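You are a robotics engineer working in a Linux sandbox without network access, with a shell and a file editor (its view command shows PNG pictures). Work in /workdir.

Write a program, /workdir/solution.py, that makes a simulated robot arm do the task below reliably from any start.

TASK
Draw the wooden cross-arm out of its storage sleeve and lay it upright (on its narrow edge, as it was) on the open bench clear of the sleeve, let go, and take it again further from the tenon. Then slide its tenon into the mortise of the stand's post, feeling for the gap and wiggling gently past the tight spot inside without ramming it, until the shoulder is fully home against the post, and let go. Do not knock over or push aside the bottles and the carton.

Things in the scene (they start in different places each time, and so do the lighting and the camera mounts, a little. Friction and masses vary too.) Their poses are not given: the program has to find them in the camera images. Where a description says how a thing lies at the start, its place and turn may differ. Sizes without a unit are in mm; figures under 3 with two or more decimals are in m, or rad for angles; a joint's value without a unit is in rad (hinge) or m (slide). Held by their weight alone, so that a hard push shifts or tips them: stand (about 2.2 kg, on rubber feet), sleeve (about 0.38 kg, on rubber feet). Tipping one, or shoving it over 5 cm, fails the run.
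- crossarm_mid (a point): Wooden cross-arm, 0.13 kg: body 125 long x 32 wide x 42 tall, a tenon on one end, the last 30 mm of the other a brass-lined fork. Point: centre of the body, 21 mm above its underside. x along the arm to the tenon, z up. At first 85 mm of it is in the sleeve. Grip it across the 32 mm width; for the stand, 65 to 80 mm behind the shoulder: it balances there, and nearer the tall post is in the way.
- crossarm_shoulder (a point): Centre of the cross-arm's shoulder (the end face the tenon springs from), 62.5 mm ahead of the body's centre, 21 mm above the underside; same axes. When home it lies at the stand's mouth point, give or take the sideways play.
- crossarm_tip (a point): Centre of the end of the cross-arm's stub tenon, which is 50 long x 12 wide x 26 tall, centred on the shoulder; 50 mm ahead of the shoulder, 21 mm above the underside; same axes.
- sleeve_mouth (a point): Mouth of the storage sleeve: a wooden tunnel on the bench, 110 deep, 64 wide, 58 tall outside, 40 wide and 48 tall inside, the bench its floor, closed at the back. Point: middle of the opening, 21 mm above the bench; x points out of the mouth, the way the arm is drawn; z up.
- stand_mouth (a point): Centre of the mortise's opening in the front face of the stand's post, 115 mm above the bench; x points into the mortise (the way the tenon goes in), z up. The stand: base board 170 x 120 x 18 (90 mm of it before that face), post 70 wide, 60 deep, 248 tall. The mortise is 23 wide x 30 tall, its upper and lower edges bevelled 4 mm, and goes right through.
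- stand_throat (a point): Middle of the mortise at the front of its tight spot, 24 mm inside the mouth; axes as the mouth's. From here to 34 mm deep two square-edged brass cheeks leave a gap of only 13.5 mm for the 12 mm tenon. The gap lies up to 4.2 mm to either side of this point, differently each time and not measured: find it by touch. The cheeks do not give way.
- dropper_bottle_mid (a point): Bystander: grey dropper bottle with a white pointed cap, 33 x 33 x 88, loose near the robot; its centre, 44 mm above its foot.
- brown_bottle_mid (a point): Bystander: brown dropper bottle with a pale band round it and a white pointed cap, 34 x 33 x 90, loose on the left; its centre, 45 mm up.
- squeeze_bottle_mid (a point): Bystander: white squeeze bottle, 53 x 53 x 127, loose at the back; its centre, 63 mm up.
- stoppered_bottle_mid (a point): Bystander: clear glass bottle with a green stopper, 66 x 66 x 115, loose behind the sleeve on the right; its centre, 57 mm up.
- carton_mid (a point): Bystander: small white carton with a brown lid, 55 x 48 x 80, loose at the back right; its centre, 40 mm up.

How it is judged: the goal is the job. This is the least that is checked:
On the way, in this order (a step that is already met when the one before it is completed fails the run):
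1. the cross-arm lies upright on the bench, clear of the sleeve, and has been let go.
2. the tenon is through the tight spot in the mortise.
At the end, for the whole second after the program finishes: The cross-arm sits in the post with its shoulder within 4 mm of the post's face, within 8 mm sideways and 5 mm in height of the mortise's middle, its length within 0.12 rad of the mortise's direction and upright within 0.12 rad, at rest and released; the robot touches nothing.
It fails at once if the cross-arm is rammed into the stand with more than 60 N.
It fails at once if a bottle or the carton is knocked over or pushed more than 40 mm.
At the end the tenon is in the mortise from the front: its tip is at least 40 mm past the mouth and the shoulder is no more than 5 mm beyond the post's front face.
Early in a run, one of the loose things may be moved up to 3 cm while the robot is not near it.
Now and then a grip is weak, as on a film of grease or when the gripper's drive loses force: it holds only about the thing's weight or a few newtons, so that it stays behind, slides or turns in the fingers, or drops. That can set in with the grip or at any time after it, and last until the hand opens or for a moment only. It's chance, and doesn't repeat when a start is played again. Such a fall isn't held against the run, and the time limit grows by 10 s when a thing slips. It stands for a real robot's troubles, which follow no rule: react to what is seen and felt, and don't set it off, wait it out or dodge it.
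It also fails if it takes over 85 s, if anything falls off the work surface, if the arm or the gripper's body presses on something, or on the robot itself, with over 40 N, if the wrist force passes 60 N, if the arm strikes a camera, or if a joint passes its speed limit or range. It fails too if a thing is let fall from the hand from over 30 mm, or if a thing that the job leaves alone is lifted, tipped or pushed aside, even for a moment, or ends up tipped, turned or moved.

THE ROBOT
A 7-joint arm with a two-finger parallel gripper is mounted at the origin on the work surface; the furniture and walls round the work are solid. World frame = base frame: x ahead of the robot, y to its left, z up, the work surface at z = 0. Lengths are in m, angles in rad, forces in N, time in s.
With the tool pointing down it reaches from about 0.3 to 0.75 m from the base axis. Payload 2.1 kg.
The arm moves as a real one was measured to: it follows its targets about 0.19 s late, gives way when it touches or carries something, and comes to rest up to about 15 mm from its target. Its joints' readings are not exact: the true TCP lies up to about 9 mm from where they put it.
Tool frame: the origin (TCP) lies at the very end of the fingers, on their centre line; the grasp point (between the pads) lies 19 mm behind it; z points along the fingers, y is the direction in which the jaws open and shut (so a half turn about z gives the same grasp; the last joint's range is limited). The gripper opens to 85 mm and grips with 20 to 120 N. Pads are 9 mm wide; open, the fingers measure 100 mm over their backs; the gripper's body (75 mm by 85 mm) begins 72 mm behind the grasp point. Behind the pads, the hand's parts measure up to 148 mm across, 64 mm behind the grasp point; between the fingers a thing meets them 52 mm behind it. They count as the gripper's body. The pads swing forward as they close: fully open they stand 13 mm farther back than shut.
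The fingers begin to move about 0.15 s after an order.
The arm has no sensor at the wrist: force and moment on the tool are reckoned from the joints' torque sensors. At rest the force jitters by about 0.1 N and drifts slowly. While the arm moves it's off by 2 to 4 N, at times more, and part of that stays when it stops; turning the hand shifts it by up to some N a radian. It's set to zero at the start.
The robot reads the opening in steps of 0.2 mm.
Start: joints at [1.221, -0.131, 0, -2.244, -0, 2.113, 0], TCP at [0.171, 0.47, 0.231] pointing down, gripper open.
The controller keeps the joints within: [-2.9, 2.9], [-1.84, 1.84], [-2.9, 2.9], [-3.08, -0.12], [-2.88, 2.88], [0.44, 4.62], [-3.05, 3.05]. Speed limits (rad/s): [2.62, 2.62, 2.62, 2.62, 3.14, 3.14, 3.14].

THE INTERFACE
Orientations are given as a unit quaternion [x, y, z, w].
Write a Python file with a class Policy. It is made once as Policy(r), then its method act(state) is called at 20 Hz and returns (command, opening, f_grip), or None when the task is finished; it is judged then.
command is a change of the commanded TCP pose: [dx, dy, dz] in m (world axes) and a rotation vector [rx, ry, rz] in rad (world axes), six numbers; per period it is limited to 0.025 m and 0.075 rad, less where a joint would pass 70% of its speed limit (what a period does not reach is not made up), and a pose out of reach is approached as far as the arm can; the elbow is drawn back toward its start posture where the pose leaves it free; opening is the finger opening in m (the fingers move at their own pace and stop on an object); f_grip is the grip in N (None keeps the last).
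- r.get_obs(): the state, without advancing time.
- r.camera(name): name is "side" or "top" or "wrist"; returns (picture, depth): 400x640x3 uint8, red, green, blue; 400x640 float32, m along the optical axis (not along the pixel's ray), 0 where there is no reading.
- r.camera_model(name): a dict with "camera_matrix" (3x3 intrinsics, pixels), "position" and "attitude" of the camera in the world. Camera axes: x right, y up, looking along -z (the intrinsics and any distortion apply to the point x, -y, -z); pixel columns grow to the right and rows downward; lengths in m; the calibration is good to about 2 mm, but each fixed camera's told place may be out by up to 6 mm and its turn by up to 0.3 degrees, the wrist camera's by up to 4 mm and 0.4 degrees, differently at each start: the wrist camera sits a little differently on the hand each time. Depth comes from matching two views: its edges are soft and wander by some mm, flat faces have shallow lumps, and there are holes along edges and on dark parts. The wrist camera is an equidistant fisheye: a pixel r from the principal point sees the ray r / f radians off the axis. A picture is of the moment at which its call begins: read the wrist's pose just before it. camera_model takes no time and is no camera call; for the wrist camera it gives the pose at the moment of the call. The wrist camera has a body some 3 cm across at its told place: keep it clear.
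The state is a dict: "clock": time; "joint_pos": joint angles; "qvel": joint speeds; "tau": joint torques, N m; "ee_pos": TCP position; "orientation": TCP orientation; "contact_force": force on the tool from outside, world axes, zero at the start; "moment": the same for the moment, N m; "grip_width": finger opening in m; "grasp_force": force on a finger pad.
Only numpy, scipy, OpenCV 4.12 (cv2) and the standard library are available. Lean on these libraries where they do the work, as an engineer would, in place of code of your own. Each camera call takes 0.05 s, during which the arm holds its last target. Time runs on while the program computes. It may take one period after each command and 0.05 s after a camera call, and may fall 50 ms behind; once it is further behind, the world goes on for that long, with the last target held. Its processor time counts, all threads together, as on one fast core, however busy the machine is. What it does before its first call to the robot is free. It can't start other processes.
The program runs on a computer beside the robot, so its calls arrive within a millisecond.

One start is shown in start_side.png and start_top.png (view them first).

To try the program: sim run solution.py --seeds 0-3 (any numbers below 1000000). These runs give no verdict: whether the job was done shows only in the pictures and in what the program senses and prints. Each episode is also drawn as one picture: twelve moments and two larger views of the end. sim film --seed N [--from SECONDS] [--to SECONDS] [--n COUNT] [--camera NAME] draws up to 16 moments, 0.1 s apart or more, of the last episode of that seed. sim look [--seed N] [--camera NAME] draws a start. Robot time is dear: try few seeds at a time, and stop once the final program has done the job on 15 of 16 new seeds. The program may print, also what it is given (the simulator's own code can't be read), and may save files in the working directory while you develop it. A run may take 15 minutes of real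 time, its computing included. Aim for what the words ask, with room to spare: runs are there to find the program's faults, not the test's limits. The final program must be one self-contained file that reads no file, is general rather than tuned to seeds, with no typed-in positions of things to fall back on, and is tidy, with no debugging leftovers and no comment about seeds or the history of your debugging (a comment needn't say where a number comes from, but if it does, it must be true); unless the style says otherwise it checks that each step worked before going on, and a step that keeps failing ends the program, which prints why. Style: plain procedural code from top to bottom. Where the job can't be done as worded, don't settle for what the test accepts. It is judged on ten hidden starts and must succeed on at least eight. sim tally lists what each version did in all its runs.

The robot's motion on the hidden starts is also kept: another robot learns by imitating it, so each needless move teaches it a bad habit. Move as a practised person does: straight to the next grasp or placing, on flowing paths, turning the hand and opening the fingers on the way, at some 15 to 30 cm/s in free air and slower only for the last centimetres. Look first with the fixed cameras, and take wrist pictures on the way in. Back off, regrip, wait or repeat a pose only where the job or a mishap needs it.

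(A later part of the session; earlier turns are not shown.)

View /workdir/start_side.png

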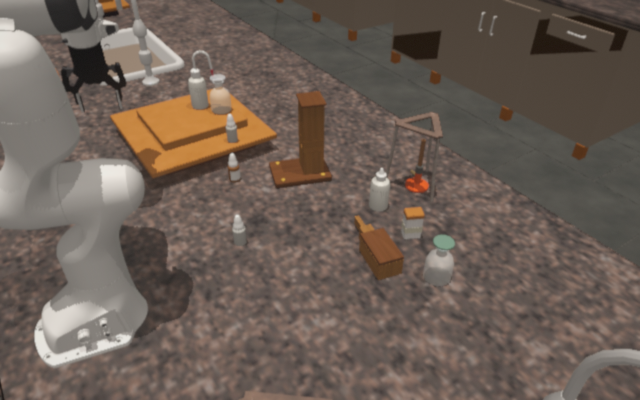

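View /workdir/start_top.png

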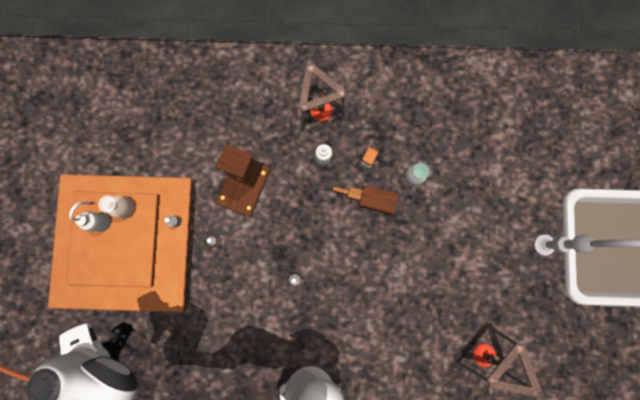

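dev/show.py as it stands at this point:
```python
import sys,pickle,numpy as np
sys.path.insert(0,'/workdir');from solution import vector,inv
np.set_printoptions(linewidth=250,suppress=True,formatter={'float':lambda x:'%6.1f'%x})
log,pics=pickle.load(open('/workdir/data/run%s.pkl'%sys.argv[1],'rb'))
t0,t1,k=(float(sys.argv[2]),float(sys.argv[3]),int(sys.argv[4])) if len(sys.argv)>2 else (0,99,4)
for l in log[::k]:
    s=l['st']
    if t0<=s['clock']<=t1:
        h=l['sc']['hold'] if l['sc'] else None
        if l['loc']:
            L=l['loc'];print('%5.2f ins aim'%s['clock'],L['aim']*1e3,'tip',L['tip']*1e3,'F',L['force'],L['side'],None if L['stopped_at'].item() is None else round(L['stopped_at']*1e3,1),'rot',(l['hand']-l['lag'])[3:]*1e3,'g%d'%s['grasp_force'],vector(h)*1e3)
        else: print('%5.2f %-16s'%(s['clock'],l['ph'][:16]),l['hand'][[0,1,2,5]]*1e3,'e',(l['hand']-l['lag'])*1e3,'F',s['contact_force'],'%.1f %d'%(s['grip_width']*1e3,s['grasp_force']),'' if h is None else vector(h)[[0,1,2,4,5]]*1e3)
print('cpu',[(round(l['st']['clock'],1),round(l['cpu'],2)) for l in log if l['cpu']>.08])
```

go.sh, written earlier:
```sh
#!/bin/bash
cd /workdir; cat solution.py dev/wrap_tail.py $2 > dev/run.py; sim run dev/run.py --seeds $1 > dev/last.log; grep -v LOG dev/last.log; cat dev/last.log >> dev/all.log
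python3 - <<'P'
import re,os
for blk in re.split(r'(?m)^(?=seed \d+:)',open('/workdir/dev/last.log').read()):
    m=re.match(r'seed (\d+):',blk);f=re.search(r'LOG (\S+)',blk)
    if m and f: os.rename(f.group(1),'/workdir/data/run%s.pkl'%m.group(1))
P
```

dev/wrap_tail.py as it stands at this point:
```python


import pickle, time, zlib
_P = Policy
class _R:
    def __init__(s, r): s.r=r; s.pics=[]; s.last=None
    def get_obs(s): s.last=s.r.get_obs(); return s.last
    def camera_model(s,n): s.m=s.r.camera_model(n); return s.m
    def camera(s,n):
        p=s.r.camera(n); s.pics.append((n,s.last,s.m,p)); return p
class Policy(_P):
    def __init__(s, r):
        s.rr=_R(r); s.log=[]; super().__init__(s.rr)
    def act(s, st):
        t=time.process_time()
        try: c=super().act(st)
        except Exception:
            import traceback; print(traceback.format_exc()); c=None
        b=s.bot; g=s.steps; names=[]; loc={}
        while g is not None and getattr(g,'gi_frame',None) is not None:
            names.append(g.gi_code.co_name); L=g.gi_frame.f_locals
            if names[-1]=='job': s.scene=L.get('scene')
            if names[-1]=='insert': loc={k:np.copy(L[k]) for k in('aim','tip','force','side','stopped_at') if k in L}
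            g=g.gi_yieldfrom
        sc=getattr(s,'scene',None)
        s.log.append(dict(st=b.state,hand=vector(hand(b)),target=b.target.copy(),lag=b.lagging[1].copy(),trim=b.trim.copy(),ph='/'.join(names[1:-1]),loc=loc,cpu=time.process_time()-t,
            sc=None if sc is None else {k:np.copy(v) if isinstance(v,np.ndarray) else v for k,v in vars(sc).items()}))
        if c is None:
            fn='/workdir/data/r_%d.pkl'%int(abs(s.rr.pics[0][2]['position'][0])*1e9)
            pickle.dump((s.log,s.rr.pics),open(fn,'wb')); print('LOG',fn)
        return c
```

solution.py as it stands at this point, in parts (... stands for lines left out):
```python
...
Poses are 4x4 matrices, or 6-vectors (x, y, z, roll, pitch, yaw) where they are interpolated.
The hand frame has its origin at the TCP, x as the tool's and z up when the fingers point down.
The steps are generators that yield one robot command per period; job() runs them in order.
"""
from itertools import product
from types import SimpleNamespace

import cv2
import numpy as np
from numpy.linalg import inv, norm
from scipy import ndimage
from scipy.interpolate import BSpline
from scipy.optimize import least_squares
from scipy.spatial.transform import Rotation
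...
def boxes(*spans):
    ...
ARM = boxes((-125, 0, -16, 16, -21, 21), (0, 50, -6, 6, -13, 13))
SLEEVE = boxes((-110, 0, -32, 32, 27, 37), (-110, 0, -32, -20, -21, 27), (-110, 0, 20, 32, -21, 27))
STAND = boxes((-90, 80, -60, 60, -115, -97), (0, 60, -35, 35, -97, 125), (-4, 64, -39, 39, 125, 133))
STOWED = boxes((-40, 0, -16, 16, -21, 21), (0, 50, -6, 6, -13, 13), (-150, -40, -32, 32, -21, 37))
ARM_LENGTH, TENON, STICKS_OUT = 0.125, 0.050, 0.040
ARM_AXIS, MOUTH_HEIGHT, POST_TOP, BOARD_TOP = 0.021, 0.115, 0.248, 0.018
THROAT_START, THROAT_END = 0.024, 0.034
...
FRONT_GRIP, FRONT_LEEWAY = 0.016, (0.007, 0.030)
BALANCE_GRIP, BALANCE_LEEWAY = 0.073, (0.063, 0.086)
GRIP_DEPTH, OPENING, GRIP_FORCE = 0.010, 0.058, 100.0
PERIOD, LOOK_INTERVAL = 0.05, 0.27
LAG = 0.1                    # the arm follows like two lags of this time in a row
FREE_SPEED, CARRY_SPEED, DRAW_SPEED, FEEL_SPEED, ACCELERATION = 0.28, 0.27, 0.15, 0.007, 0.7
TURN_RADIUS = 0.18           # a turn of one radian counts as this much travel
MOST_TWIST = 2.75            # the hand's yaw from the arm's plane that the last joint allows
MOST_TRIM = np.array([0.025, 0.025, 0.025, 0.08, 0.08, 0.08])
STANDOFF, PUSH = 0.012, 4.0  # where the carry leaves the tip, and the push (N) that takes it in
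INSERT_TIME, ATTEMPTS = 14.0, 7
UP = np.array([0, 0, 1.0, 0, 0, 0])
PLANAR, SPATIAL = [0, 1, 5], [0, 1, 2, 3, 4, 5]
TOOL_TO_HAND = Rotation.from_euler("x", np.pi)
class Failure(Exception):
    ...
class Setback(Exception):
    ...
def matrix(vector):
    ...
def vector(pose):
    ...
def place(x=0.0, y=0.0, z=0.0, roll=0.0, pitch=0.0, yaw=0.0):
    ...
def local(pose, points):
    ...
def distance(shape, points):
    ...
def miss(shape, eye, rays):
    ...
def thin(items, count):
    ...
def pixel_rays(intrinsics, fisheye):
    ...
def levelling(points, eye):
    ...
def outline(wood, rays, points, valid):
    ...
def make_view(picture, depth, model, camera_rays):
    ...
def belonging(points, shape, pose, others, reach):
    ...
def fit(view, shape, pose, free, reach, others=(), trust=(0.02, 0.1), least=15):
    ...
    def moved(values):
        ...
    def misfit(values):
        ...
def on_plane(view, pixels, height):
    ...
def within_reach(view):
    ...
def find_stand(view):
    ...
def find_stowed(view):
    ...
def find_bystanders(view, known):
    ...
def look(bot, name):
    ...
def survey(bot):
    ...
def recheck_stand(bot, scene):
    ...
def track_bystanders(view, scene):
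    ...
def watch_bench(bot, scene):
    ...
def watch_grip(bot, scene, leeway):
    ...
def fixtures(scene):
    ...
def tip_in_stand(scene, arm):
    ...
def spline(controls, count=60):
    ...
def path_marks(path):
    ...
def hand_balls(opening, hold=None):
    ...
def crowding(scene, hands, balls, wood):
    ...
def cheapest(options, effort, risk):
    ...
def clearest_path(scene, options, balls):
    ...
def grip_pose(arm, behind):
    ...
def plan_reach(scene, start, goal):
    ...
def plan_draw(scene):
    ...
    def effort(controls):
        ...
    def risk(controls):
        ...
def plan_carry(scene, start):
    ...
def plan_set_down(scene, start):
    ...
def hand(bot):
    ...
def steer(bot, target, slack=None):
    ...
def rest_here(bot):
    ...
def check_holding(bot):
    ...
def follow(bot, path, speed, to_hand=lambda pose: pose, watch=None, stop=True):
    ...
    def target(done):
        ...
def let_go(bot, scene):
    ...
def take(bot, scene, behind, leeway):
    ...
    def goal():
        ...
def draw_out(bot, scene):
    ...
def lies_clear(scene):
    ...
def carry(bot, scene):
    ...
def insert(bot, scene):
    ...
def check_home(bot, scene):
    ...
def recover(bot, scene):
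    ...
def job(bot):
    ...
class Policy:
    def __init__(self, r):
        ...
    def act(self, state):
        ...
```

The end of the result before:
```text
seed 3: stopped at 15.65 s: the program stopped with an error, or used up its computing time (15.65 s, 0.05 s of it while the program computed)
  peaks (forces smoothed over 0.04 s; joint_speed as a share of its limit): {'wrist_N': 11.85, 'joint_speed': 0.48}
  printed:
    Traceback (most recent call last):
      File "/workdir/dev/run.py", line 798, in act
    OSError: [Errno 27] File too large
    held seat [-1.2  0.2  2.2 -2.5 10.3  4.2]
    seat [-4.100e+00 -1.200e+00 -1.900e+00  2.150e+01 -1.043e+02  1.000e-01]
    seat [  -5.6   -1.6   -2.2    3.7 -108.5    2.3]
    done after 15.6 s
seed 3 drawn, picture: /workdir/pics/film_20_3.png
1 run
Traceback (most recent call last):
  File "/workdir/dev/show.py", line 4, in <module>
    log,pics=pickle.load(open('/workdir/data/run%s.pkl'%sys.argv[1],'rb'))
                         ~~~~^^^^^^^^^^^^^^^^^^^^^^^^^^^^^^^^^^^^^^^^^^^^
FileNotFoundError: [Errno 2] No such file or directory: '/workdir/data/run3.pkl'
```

```bash
cd /workdir/dev; ls -la ../data/r_*; rm ../data/r_*; python3 - <<'E'
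a=open('wrap_tail.py').read()
a=a.replace("pickle.dump((s.log,s.rr.pics),open(fn,'wb'))","pickle.dump((s.log,[(n,o,m,(cv2.imencode('.png',p[0],[16,1])[1],cv2.imencode('.png',(np.clip(p[1],0,3)*2e4).astype('u2'),[16,1])[1])) for n,o,m,p in s.rr.pics[-70:]]),open(fn,'wb'))")
open('wrap_tail.py','w').write(a)
E
cd ..; sim film --seed 3 --from 12 --to 15.6 --n 8 --camera side
```

View /workdir/pics/film_20_3.png

```text
-rw-r--r-- 1 agent agent 67108864 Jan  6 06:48 ../data/r_438054931.pkl
picture: /workdir/pics/part_0_3.png
```

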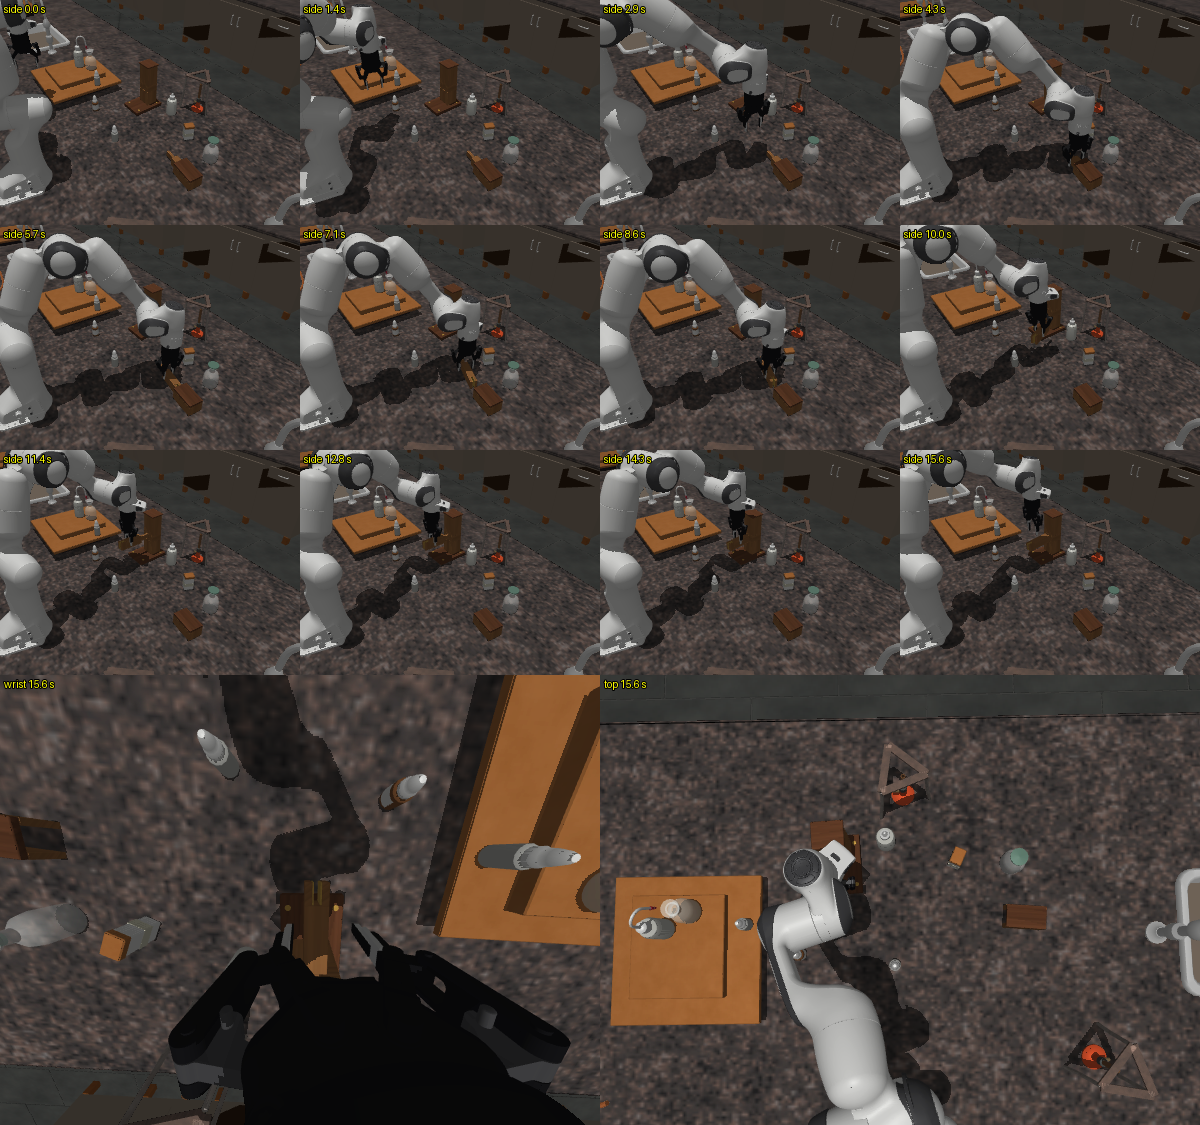

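```bash
cd /workdir/dev; sed -i 's/^import cv2$/import cv2/' ../solution.py; cat > extra.py <<'E'
np.set_printoptions(suppress=True,linewidth=200)
_job=job
def job(bot):
    yield from _job(bot)
    for k in range(3):
        for i in range(8): yield from steer(bot,bot.target)
        check_home(bot,bot.scene)
E
python3 - <<'E'
a=open('wrap_tail.py').read()
a=a.replace("if names[-1]=='job': s.scene=L.get('scene')","if names[-1]=='job' and 'scene' in L: s.scene=L['scene']").replace("'/'.join(names[1:-1])","'/'.join(n for n in names[1:-1] if n!='job')")
open('wrap_tail.py','w').write(a)
E
./go.sh 9,14,0 dev/extra.py; python3 show.py 9 0 99 3
```

```text
seed 9: ran (19.14 s, 1.49 s of it while the program computed)
  peaks (forces smoothed over 0.04 s; joint_speed as a share of its limit): {'wrist_N': 8.41, 'joint_speed': 0.46}
  printed:
    held seat [-1.1 -5.4  2.1  2.2  3.5 -3.2]
    seat [  -4.1   -5.6   -2.3   11.4 -113.     4.3]
    seat [  -5.2   -6.4   -2.7   19.8 -104.2   -3. ]
    done after 15.0 s
    seat [  -5.5   -5.2   -2.8   22.  -104.2    5.9]
    seat [  -5.4   -5.7   -2.9   22.9 -102.5    3.6]
    seat [  -5.5   -6.7   -2.6   22.2 -107.4   -5.4]
seed 14: ran (8.69 s, 0.74 s of it while the program computed)
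  peaks (forces smoothed over 0.04 s; joint_speed as a share of its limit): {'wrist_N': 10.49, 'joint_speed': 0.32}
  printed:
    6.7 s: the hand has met something
    stopped: no recovery
seed 0: ran (21.42 s, 1.77 s of it while the program computed)
  peaks (forces smoothed over 0.04 s; joint_speed as a share of its limit): {'wrist_N': 7.67, 'joint_speed': 0.57}
  printed:
    held seat [-2.   3.4 -1.1 -7.8 -0.5 -3.2]
    seat [  -4.3    2.1   -1.8   24.5 -105.5  -10.7]
    seat [ -5.    0.8  -2.7  34.2 -98.6 -17.2]
    done after 17.0 s
    seat [ -4.9   2.3  -2.7  23.  -98.9  -2.8]
    seat [  -4.8    0.6   -2.5   15.8 -100.4  -16.7]
    seat [ -4.8   3.1  -2.6  -0.5 -99.6   4.7]
seed 0 drawn, picture: /workdir/pics/film_23_0.png
seed 9 drawn, picture: /workdir/pics/film_23_9.png
seed 14 drawn, picture: /workdir/pics/film_23_14.png
3 run
 0.10 take/follow      [ 171.3  469.5  230.7 1221.0] e [   0.0   -0.0   -0.0    0.0    0.0   -0.0] F [   0.0   -0.0   -0.0] 85.4 0 
 0.25 take/follow      [ 171.3  469.4  230.5 1220.9] e [  -1.1    2.6    0.0    0.0    0.3   -2.1] F [  -0.3    0.2    0.3] 85.4 0 
 0.45 take/follow      [ 178.0  459.4  224.3 1223.0] e [  -1.7   10.4   -5.1   12.6   11.1  -13.0] F [  -1.1    0.7   -0.3] 58.5 0 
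 0.65 take/follow      [ 201.1  415.6  222.9 1260.5] e [   5.0    6.8   -3.9    1.2   18.9   -4.9] F [  -0.3    1.2   -2.0] 58.1 0 
 0.80 take/follow      [ 220.3  369.8  228.5 1281.9] e [   9.5   -3.1    3.9    3.9    3.2   -9.8] F [   0.2    0.4   -0.3] 58.1 0 
 1.00 take/follow      [ 229.2  314.3  227.5 1326.2] e [  -2.0   -8.6    6.1    4.6  -13.8   -1.9] F [   1.7   -1.5   -1.5] 58.1 0 
 1.15 take/follow      [ 237.2  281.9  218.9 1360.5] e [ -10.0   -1.4    0.3   -0.6   -5.5    3.6] F [  -0.8    0.6   -0.9] 58.1 0 
 1.35 take/follow      [ 269.3  233.3  210.1 1392.0] e [   1.5    0.2   -4.0    2.4    3.0   -1.6] F [   0.2    0.6   -1.5] 58.1 0 
 1.55 take/follow      [ 297.2  180.8  208.1 1428.6] e [   8.3   -0.5    0.0   -0.5   -8.2   -3.0] F [   0.8   -0.9   -1.0] 58.1 0 
 1.70 take/follow      [ 306.1  142.0  205.4 1456.5] e [   1.6   -1.2    2.7   -3.7  -14.7   -2.9] F [  -0.9    0.8   -0.6] 58.1 0 
 1.90 take/follow      [ 317.3   90.4  196.5 1501.0] e [  -7.7   -2.5    2.1   -3.7   -9.0    4.9] F [   0.1   -0.2   -1.8] 58.1 0 
 2.05 take/follow      [ 329.4   57.5  188.7 1527.2] e [ -11.6    3.7    1.6    0.5  -12.1    2.6] F [  -1.4    0.5   -1.5] 58.1 0 
 2.25 take/follow      [ 357.9    7.1  177.4 1559.5] e [  -3.3    2.8    0.9   -7.0  -21.0   -1.3] F [   0.1    0.2   -0.4] 58.1 0 
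 2.45 take/follow      [ 381.5  -45.9  164.7 1598.6] e [  -0.5    0.7    0.5   -5.3   -4.6    0.7] F [  -0.3    2.0   -0.8] 58.1 0 
 2.60 take/follow      [ 395.0  -86.0  153.6 1623.2] e [  -0.3    1.5   -0.1   -1.5   13.2    7.4] F [  -1.4    1.6   -1.5] 58.1 0 
 2.80 take/follow      [ 409.9 -140.2  137.4 1636.5] e [  -1.8    1.5    0.7   -6.4  -16.8    0.2] F [   0.3   -0.6   -1.2] 58.1 0 
 2.95 take/follow      [ 421.0 -177.3  123.3 1647.2] e [  -1.8   -0.8    7.7  -16.6  -27.8   -7.5] F [  -0.3   -0.1    0.0] 58.1 0 
 3.15 take/follow      [ 436.4 -202.1   85.3 1668.1] e [   7.0   -5.0    9.8  -22.4    3.4    1.2] F [   0.2   -0.0   -1.3] 58.1 0 
 3.35 take/follow      [ 431.8 -196.1   25.9 1682.8] e [   1.0    5.5  -15.0   36.2   34.3   11.6] F [   0.0    1.2   -3.2] 58.1 0 
 3.50 take/follow      [ 423.7 -200.3    0.4 1683.1] e [  -7.6    1.7  -25.7   56.1   31.7   10.4] F [   0.3    1.4   -4.4] 58.1 0 
 3.70 take/follow      [ 432.9 -217.3   12.7 1668.1] e [   1.3  -15.8   -2.5    4.5   12.6   -5.7] F [  -0.1   -0.6   -1.9] 58.1 0 
 3.85 take/follow      [ 441.0 -211.8   24.1 1669.9] e [   8.9  -10.8   11.8  -29.9   -2.7   -4.7] F [   0.6   -2.1   -0.6] 58.1 0 
 4.05 take/follow      [ 435.3 -186.1   15.5 1689.5] e [   2.5   14.3    4.3   -8.7  -20.1   15.7] F [   0.3    4.2   -1.3] 58.1 0 
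 4.20 take             [ 430.1 -189.7    8.9 1677.4] e [  -3.5   10.3   -2.2    6.6   -8.6    6.9] F [  -0.5    2.8   -2.1] 58.1 0 
 4.40 take             [ 429.4 -208.9    9.8 1657.9] e [  -4.7   -9.2   -1.2    0.9    4.7  -10.0] F [  -1.8    0.7   -0.5] 52.0 0 
 4.55 take             [ 437.1 -207.3   12.2 1666.0] e [   2.8   -7.7    1.2   -7.5    6.5   -1.3] F [  -2.3   -2.3   10.5] 30.2 55 
 4.75 draw_out/follow  [ 440.9 -200.2   12.4 1665.4] e [   5.7   -2.5    1.1   -4.1    7.2    5.8] F [  -1.5   -2.6    4.2] 28.9 99 [  24.4    3.6    8.8   -1.3   50.0]
 4.95 draw_out/follow  [ 441.8 -190.6   12.4 1610.6] e [   2.1   -6.3   -0.3   -0.9    3.1    5.6] F [  -0.7   -2.4    2.9] 28.9 99 [  24.4    3.8    8.5    1.6   49.5]
 5.10 draw_out/follow  [ 445.0 -172.4   12.7 1541.7] e [  -0.5   -1.7   -0.9    5.1   -1.8    8.2] F [  -0.3   -1.2    1.1] 28.9 99 [  24.4    3.8    8.5    1.6   49.5]
 5.30 draw_out/follow  [ 454.2 -146.1   13.3 1413.1] e [  -1.8    8.1   -0.9    8.7   -4.0    0.3] F [  -0.3   -0.5   -0.8] 28.9 98 [  24.4    3.8    8.4    5.1   48.0]
 5.45 draw_out/follow  [ 460.1 -136.7   14.6 1317.5] e [  -5.2    6.2    0.0    5.1   -3.3    6.8] F [   1.2   -0.5   -3.2] 28.9 99 [  24.4    3.8    8.4    5.1   48.0]
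 5.65 draw_out/follow  [ 472.7 -129.7   18.3 1196.8] e [  -3.7   -4.5    2.8   -7.6   -5.1  -12.3] F [  -1.3   -1.7   -2.0] 28.9 98 [  24.2    3.8    8.9  -10.9   47.7]
 5.85 draw_out/follow  [ 492.2 -104.8   18.5 1145.1] e [  -3.2    2.1    1.2   -8.3   -3.5   -0.6] F [  -2.1   -0.3   -3.6] 28.9 98 [  25.4    3.7    8.6   -6.5   45.4]
 6.00 draw_out/follow  [ 512.0  -86.5   18.0 1118.8] e [   3.4   11.7    0.6   -4.6   -2.5    4.8] F [  -0.9    1.9   -2.6] 28.9 98 [  25.4    3.7    8.6   -6.5   45.4]
 6.20 draw_out/follow  [ 523.9  -92.3   12.5 1089.1] e [   4.7   -0.6   -2.5   -3.2    6.6   -1.5] F [  -2.3    3.2   11.0] 28.9 100 [  25.4    3.9    8.5   -6.5   47.1]
 6.35 draw_out/follow  [ 524.7  -97.2   12.4 1078.7] e [   2.8   -7.5   -1.1   -3.2    4.8   -5.5] F [  -0.8   -0.8    1.6] 28.9 99 [  25.4    3.9    8.5   -6.5   47.1]
 6.55 draw_out/follow  [ 525.2  -94.0   12.6 1080.1] e [   2.2   -4.9   -0.2   -2.5    0.6   -1.6] F [  -0.5   -2.8    1.7] 28.9 99 [  25.3    3.8    8.9  -12.2   45.7]
 6.75 draw_out/follow  [ 526.1  -88.1   12.6 1082.5] e [   3.0    0.9    0.0   -2.5    1.4    0.9] F [  -0.5   -2.3    1.6] 28.9 99 [  25.4    3.8    8.7   -9.7   46.2]
 6.90 draw_out/let_go  [ 526.2  -87.3   12.6 1081.6] e [   3.0    1.6    0.0   -2.1    0.4   -0.1] F [  -0.0   -0.9    1.5] 28.9 99 
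 7.05 draw_out/let_go  [ 525.3  -87.6   12.0 1080.6] e [   2.1    1.4   -0.5    1.1   -2.0   -1.1] F [  -0.3   -1.0   -1.5] 34.8 0 
 7.25 take/follow      [ 520.4  -90.0    9.0 1082.1] e [  -2.1    0.6   -2.1    4.4    4.6   -2.2] F [   0.0   -0.6   -2.3] 57.9 0 
 7.45 take/follow      [ 515.8 -102.5    8.5 1089.0] e [   0.7    2.8   -2.6    4.2    6.7  -13.2] F [   0.2    0.5   -1.6] 58.1 0 
 7.60 take/follow      [ 508.6 -122.4    9.7 1106.3] e [  -1.0   -5.9   -1.2    3.7    5.2   -9.6] F [   0.0   -1.1   -0.9] 58.1 0 
 7.80 take             [ 501.1 -133.4   12.0 1123.4] e [  -3.6   -7.2    1.1    4.0   -1.0   -4.1] F [  -0.5   -1.4   -0.9] 58.1 0 
 7.95 take             [ 501.7 -125.4   12.5 1137.0] e [  -1.8    3.4    1.7    4.9   -5.4    6.5] F [   0.4   -0.2   -1.1] 44.5 0 
 8.15 carry/follow     [ 502.6 -123.9   14.1 1146.0] e [  -0.4    5.8    3.3    1.8   -4.0   14.3] F [  -0.2   -0.3   -3.1] 28.7 98 [  68.5    2.0    6.9    6.1   -6.7]
 8.30 carry/follow     [ 500.5 -129.3   13.8 1136.3] e [  -2.3   -0.3   -3.3    2.7   -1.5    7.3] F [  -0.9   -0.5   -2.9] 28.7 99 [  68.5    2.0    6.9    6.1   -6.7]
 8.50 carry/follow     [ 502.6 -128.3   25.8 1105.0] e [   1.2   -8.0  -13.7   -2.3    4.1    6.2] F [  -1.6   -1.7   -4.3] 28.7 99 [  68.5    1.9    6.9    4.7   -7.6]
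 8.65 carry/follow     [ 505.4 -110.8   54.4 1046.4] e [   6.8  -10.6   -8.8    2.3    0.2   15.8] F [  -1.1   -2.2   -4.7] 28.7 99 [  68.5    1.9    6.9    4.7   -7.6]
 8.85 carry/follow     [ 503.5  -55.2  107.8  915.6] e [  10.1    9.8   18.1    0.7   -9.7    4.8] F [   1.1    0.4   -0.7] 28.7 98 [  68.4    2.0    7.3    0.1   -6.9]
 9.05 carry/follow     [ 480.6  -13.5  118.9  771.3] e [  -6.6    9.3    8.8    0.2   -3.3    1.9] F [  -1.5   -1.3   -2.7] 28.7 98 [  68.4    1.9    7.0    2.9   -7.1]
 9.20 carry/follow     [ 468.6    4.0  111.9  666.0] e [ -13.8   -6.3   -9.0   11.5   13.1    3.1] F [  -2.5   -3.3   -3.1] 28.7 98 [  68.4    1.9    7.0    2.9   -7.1]
 9.40 carry/follow     [ 478.3   52.2  124.5  514.7] e [   2.5   -3.4   -4.8    1.2    0.9   -8.3] F [  -0.3   -1.3   -3.2] 28.7 98 [  68.4    2.1    7.1    2.1   -4.8]
 9.55 carry/follow     [ 476.2   98.2  136.3  425.6] e [   5.6    6.1    5.8   -0.5   -3.9    9.5] F [   0.3   -2.2   -1.7] 28.7 98 [  68.4    2.1    7.1    2.1   -4.8]
 9.75 carry/follow     [ 458.8  144.6  133.6  290.1] e [  -6.8    6.2    6.3   -0.3    7.9    5.1] F [  -2.8   -0.4   -1.5] 28.7 98 [  68.4    1.9    7.0    3.3   -6.9]
 9.95 carry/follow     [ 454.9  168.5  122.3  178.9] e [ -15.0   -3.7    3.8   -6.6   16.2  -15.7] F [  -2.6   -1.0   -2.9] 28.7 98 [  68.4    1.9    6.8    6.1   -6.8]
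10.10 carry/follow     [ 471.3  178.8  112.2  163.7] e [  -6.3   -3.6   -0.5   -4.0    8.2   -8.0] F [  -2.4   -2.0   -3.4] 28.7 98 [  68.4    1.9    6.8    6.1   -6.8]
10.30 ins aim [ -13.2   -0.2    0.1] tip [ -17.9   -3.1   -5.0] F [   0.0    0.0    0.0] 0 None rot [   5.1    7.1   -2.3] g98 [  68.4    1.9    6.9   17.7    4.1   -6.2]
10.45 ins aim [  -7.2   -0.1    0.0] tip [ -11.2   -2.2   -3.9] F [  -0.6    0.1   -0.1] 0 None rot [   3.6    1.2   -6.0] g98 [  68.4    1.9    6.9   17.7    4.1   -6.2]
10.65 ins aim [  -1.0   -0.0    0.0] tip [  -1.8   -0.5    5.1] F [  -0.3    0.1    0.4] 0 None rot [   1.5  -16.7   -9.2] g98 [  68.4    1.9    6.9   16.8    4.2   -6.0]
10.85 ins aim [   6.6   -0.0    0.0] tip [   1.3   -0.5    4.0] F [  -0.8   -0.1    0.7] 0 None rot [  -0.9   -5.8   -6.5] g98 [  68.4    1.7    6.7   16.0    5.8   -8.2]
11.00 ins aim [  12.6   -0.0    0.0] tip [   9.3   -1.2   -1.8] F [  -0.5    0.3    1.2] 0 None rot [  -0.0   -2.7   -3.1] g98 [  68.4    1.7    6.7   16.0    5.8   -8.2]
11.20 ins aim [  19.8   -0.0    0.0] tip [  18.4   -0.7   -0.3] F [  -0.5   -0.4    0.8] 0 None rot [   0.6   -3.1   -1.5] g98 [  68.4    1.7    6.7   15.4    6.4   -7.6]
11.35 ins aim [  22.6   -0.0    0.0] tip [  22.7    0.2    0.9] F [  -3.0   -0.3    1.5] 0 None rot [  -0.9    1.3   -0.7] g99 [  68.4    1.7    6.7   15.4    6.4   -7.6]
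11.55 ins aim [  22.5   -0.4    0.5] tip [  22.9    0.1   -2.5] F [  -4.9   -0.4    3.6] -1 22.9 rot [  -3.6   13.2    1.1] g99 [  68.4    1.6    7.0   14.8    2.2   -8.9]
11.75 ins aim [  20.1   -1.8    1.5] tip [  22.9    0.1   -2.6] F [  -5.8   -0.4    4.1] -1 22.9 rot [  -4.5   13.4    1.7] g99 [  68.4    1.6    7.4   15.8   -1.3   -9.2]
11.90 ins aim [  17.3   -2.8    2.2] tip [  23.0   -0.0   -2.4] F [  -6.2   -0.0    3.4] -1 22.9 rot [  -5.1   13.0    2.9] g99 [  68.4    1.6    7.4   15.8   -1.3   -9.2]
12.10 ins aim [  18.3   -4.2    2.3] tip [  22.8   -2.1   -1.2] F [  -2.9   -0.3    0.8] -1 22.9 rot [  -6.1   10.2    3.2] g98 [  68.4    1.6    7.1   15.2    1.7   -8.6]
12.25 ins aim [  21.0   -4.6    2.3] tip [  24.2   -5.5    0.1] F [   0.1   -0.3    0.3] 1 22.9 rot [  -5.9    2.8    0.4] g98 [  68.4    1.6    7.1   15.2    1.7   -8.6]
12.45 ins aim [  27.4   -6.1    2.3] tip [  27.1   -5.8    2.9] F [   0.0    0.4   -0.1] 1 None rot [  -3.0   -8.3    2.2] g98 [  68.3    1.5    7.0   16.7    3.2   -9.1]
12.65 ins aim [  35.4   -6.1    2.3] tip [  27.8   -3.8    2.2] F [  -0.8    0.5   -1.5] 1 None rot [   0.0   -8.4    1.1] g98 [  68.4    3.3    6.4   15.2   12.5    6.2]
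12.80 ins aim [  40.6   -6.1    2.3] tip [  32.1   -4.0    2.3] F [  -2.0    1.1   -1.2] 1 None rot [   1.4   -6.7    4.7] g98 [  68.4    3.3    6.4   15.2   12.5    6.2]
13.00 ins aim [  45.9   -6.1    2.2] tip [  39.9   -4.1    2.3] F [  -1.4    0.5   -0.8] 1 None rot [   2.9   -6.2    5.8] g98 [  68.4    2.9    6.1   16.9   16.0    2.8]
13.15 ins aim [  49.0   -6.1    2.2] tip [  44.6   -4.3    2.3] F [  -1.4    0.7   -1.2] 1 None rot [   2.1   -3.5    5.4] g98 [  68.4    2.9    6.1   16.9   16.0    2.8]
13.35 ins aim [  51.0   -6.1    2.2] tip [  48.9   -4.4    1.8] F [  -4.5    0.6    0.4] 1 None rot [   1.4    2.3    3.6] g99 [  68.4    2.6    6.5   16.8   10.6   -0.6]
13.50 let_go           [ 558.5  193.2  110.1  180.9] e [  -1.2    0.9    0.1    0.3    5.7    3.6] F [  -6.6   -1.7   -4.1] 28.7 99 
13.65 let_go           [ 558.7  193.0  110.0  180.3] e [  -1.6    0.6    0.0   -0.2    5.5    3.0] F [  -3.0   -2.3   -2.5] 34.7 0 
13.85 follow           [ 568.9  188.5  117.1  168.7] e [   8.3   -3.5    2.8    0.0  -13.9   -9.2] F [  -1.4   -3.6   -1.4] 57.9 0 
14.00 follow           [ 570.2  189.6  121.5  169.9] e [  13.0   -1.8   -6.2   -0.4  -15.8   -8.0] F [  -1.0   -2.9   -2.6] 58.1 0 
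14.15 follow           [ 560.6  192.4  137.7  177.9] e [  11.0    2.4   -7.2   -4.2   -0.3   -0.1] F [  -0.8   -1.7   -2.0] 58.1 0 
14.30 follow           [ 548.8  193.0  166.1  180.1] e [   7.2    4.5    8.0   -2.2   -3.3    2.2] F [  -0.2   -1.0   -1.3] 58.1 0 
14.45 follow           [ 535.2  188.0  181.5  177.2] e [  -0.3    0.6   15.3   -0.1  -11.7   -0.7] F [  -1.1   -3.1    0.3] 58.1 0 
14.60 follow           [ 522.5  182.7  174.6  176.2] e [ -10.2   -4.1    4.9   -3.8    7.2   -1.7] F [  -1.4   -2.2   -0.8] 58.1 0 
14.75 follow           [ 520.9  182.3  165.6  175.9] e [ -10.9   -4.3   -5.3   -4.7   18.3   -2.0] F [  -1.7   -2.7   -0.9] 58.1 0 
14.90 follow           [ 527.6  185.0  166.2  175.6] e [  -3.9   -1.6   -5.0   -1.5    6.8   -2.3] F [  -1.8   -1.4   -0.9] 58.1 0 
15.10                  [ 534.9  187.7  173.6  175.1] e [   3.5    1.1    2.2    1.1   -9.5   -2.8] F [  -1.5   -1.0   -0.4] 58.1 0 
15.25                  [ 534.8  187.7  173.4  175.0] e [   3.5    1.1    2.0    1.1   -9.1   -2.9] F [  -1.6   -1.3   -0.4] 58.1 0 
15.40                  [ 533.2  187.1  171.6  175.0] e [   1.9    0.6    0.3    0.6   -5.3   -2.9] F [  -1.6   -1.3   -0.8] 58.1 0 
15.60                  [ 532.4  186.7  170.6  175.1] e [   1.0    0.2   -0.7    0.3   -2.9   -2.8] F [  -1.4   -1.4   -0.6] 58.1 0 
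15.75                  [ 532.4  186.7  170.6  176.4] e [   1.0    0.2   -0.7    0.4   -2.9   -1.5] F [  -1.3   -1.4   -0.6] 58.1 0 
15.95                  [ 532.3  186.7  170.7  177.3] e [   0.9    0.2   -0.7    0.6   -3.2   -0.6] F [  -1.3   -1.3   -0.7] 58.1 0 
16.10                  [ 531.9  186.7  170.6  177.5] e [   0.6    0.2   -0.8    0.4   -2.1   -0.4] F [  -1.3   -1.3   -0.7] 58.1 0 
16.25                  [ 531.4  186.6  170.4  177.7] e [   0.1    0.0   -1.0   -0.0   -0.4   -0.3] F [  -1.6   -1.2   -0.6] 58.1 0 
cpu [(0.1, 0.09)]
```

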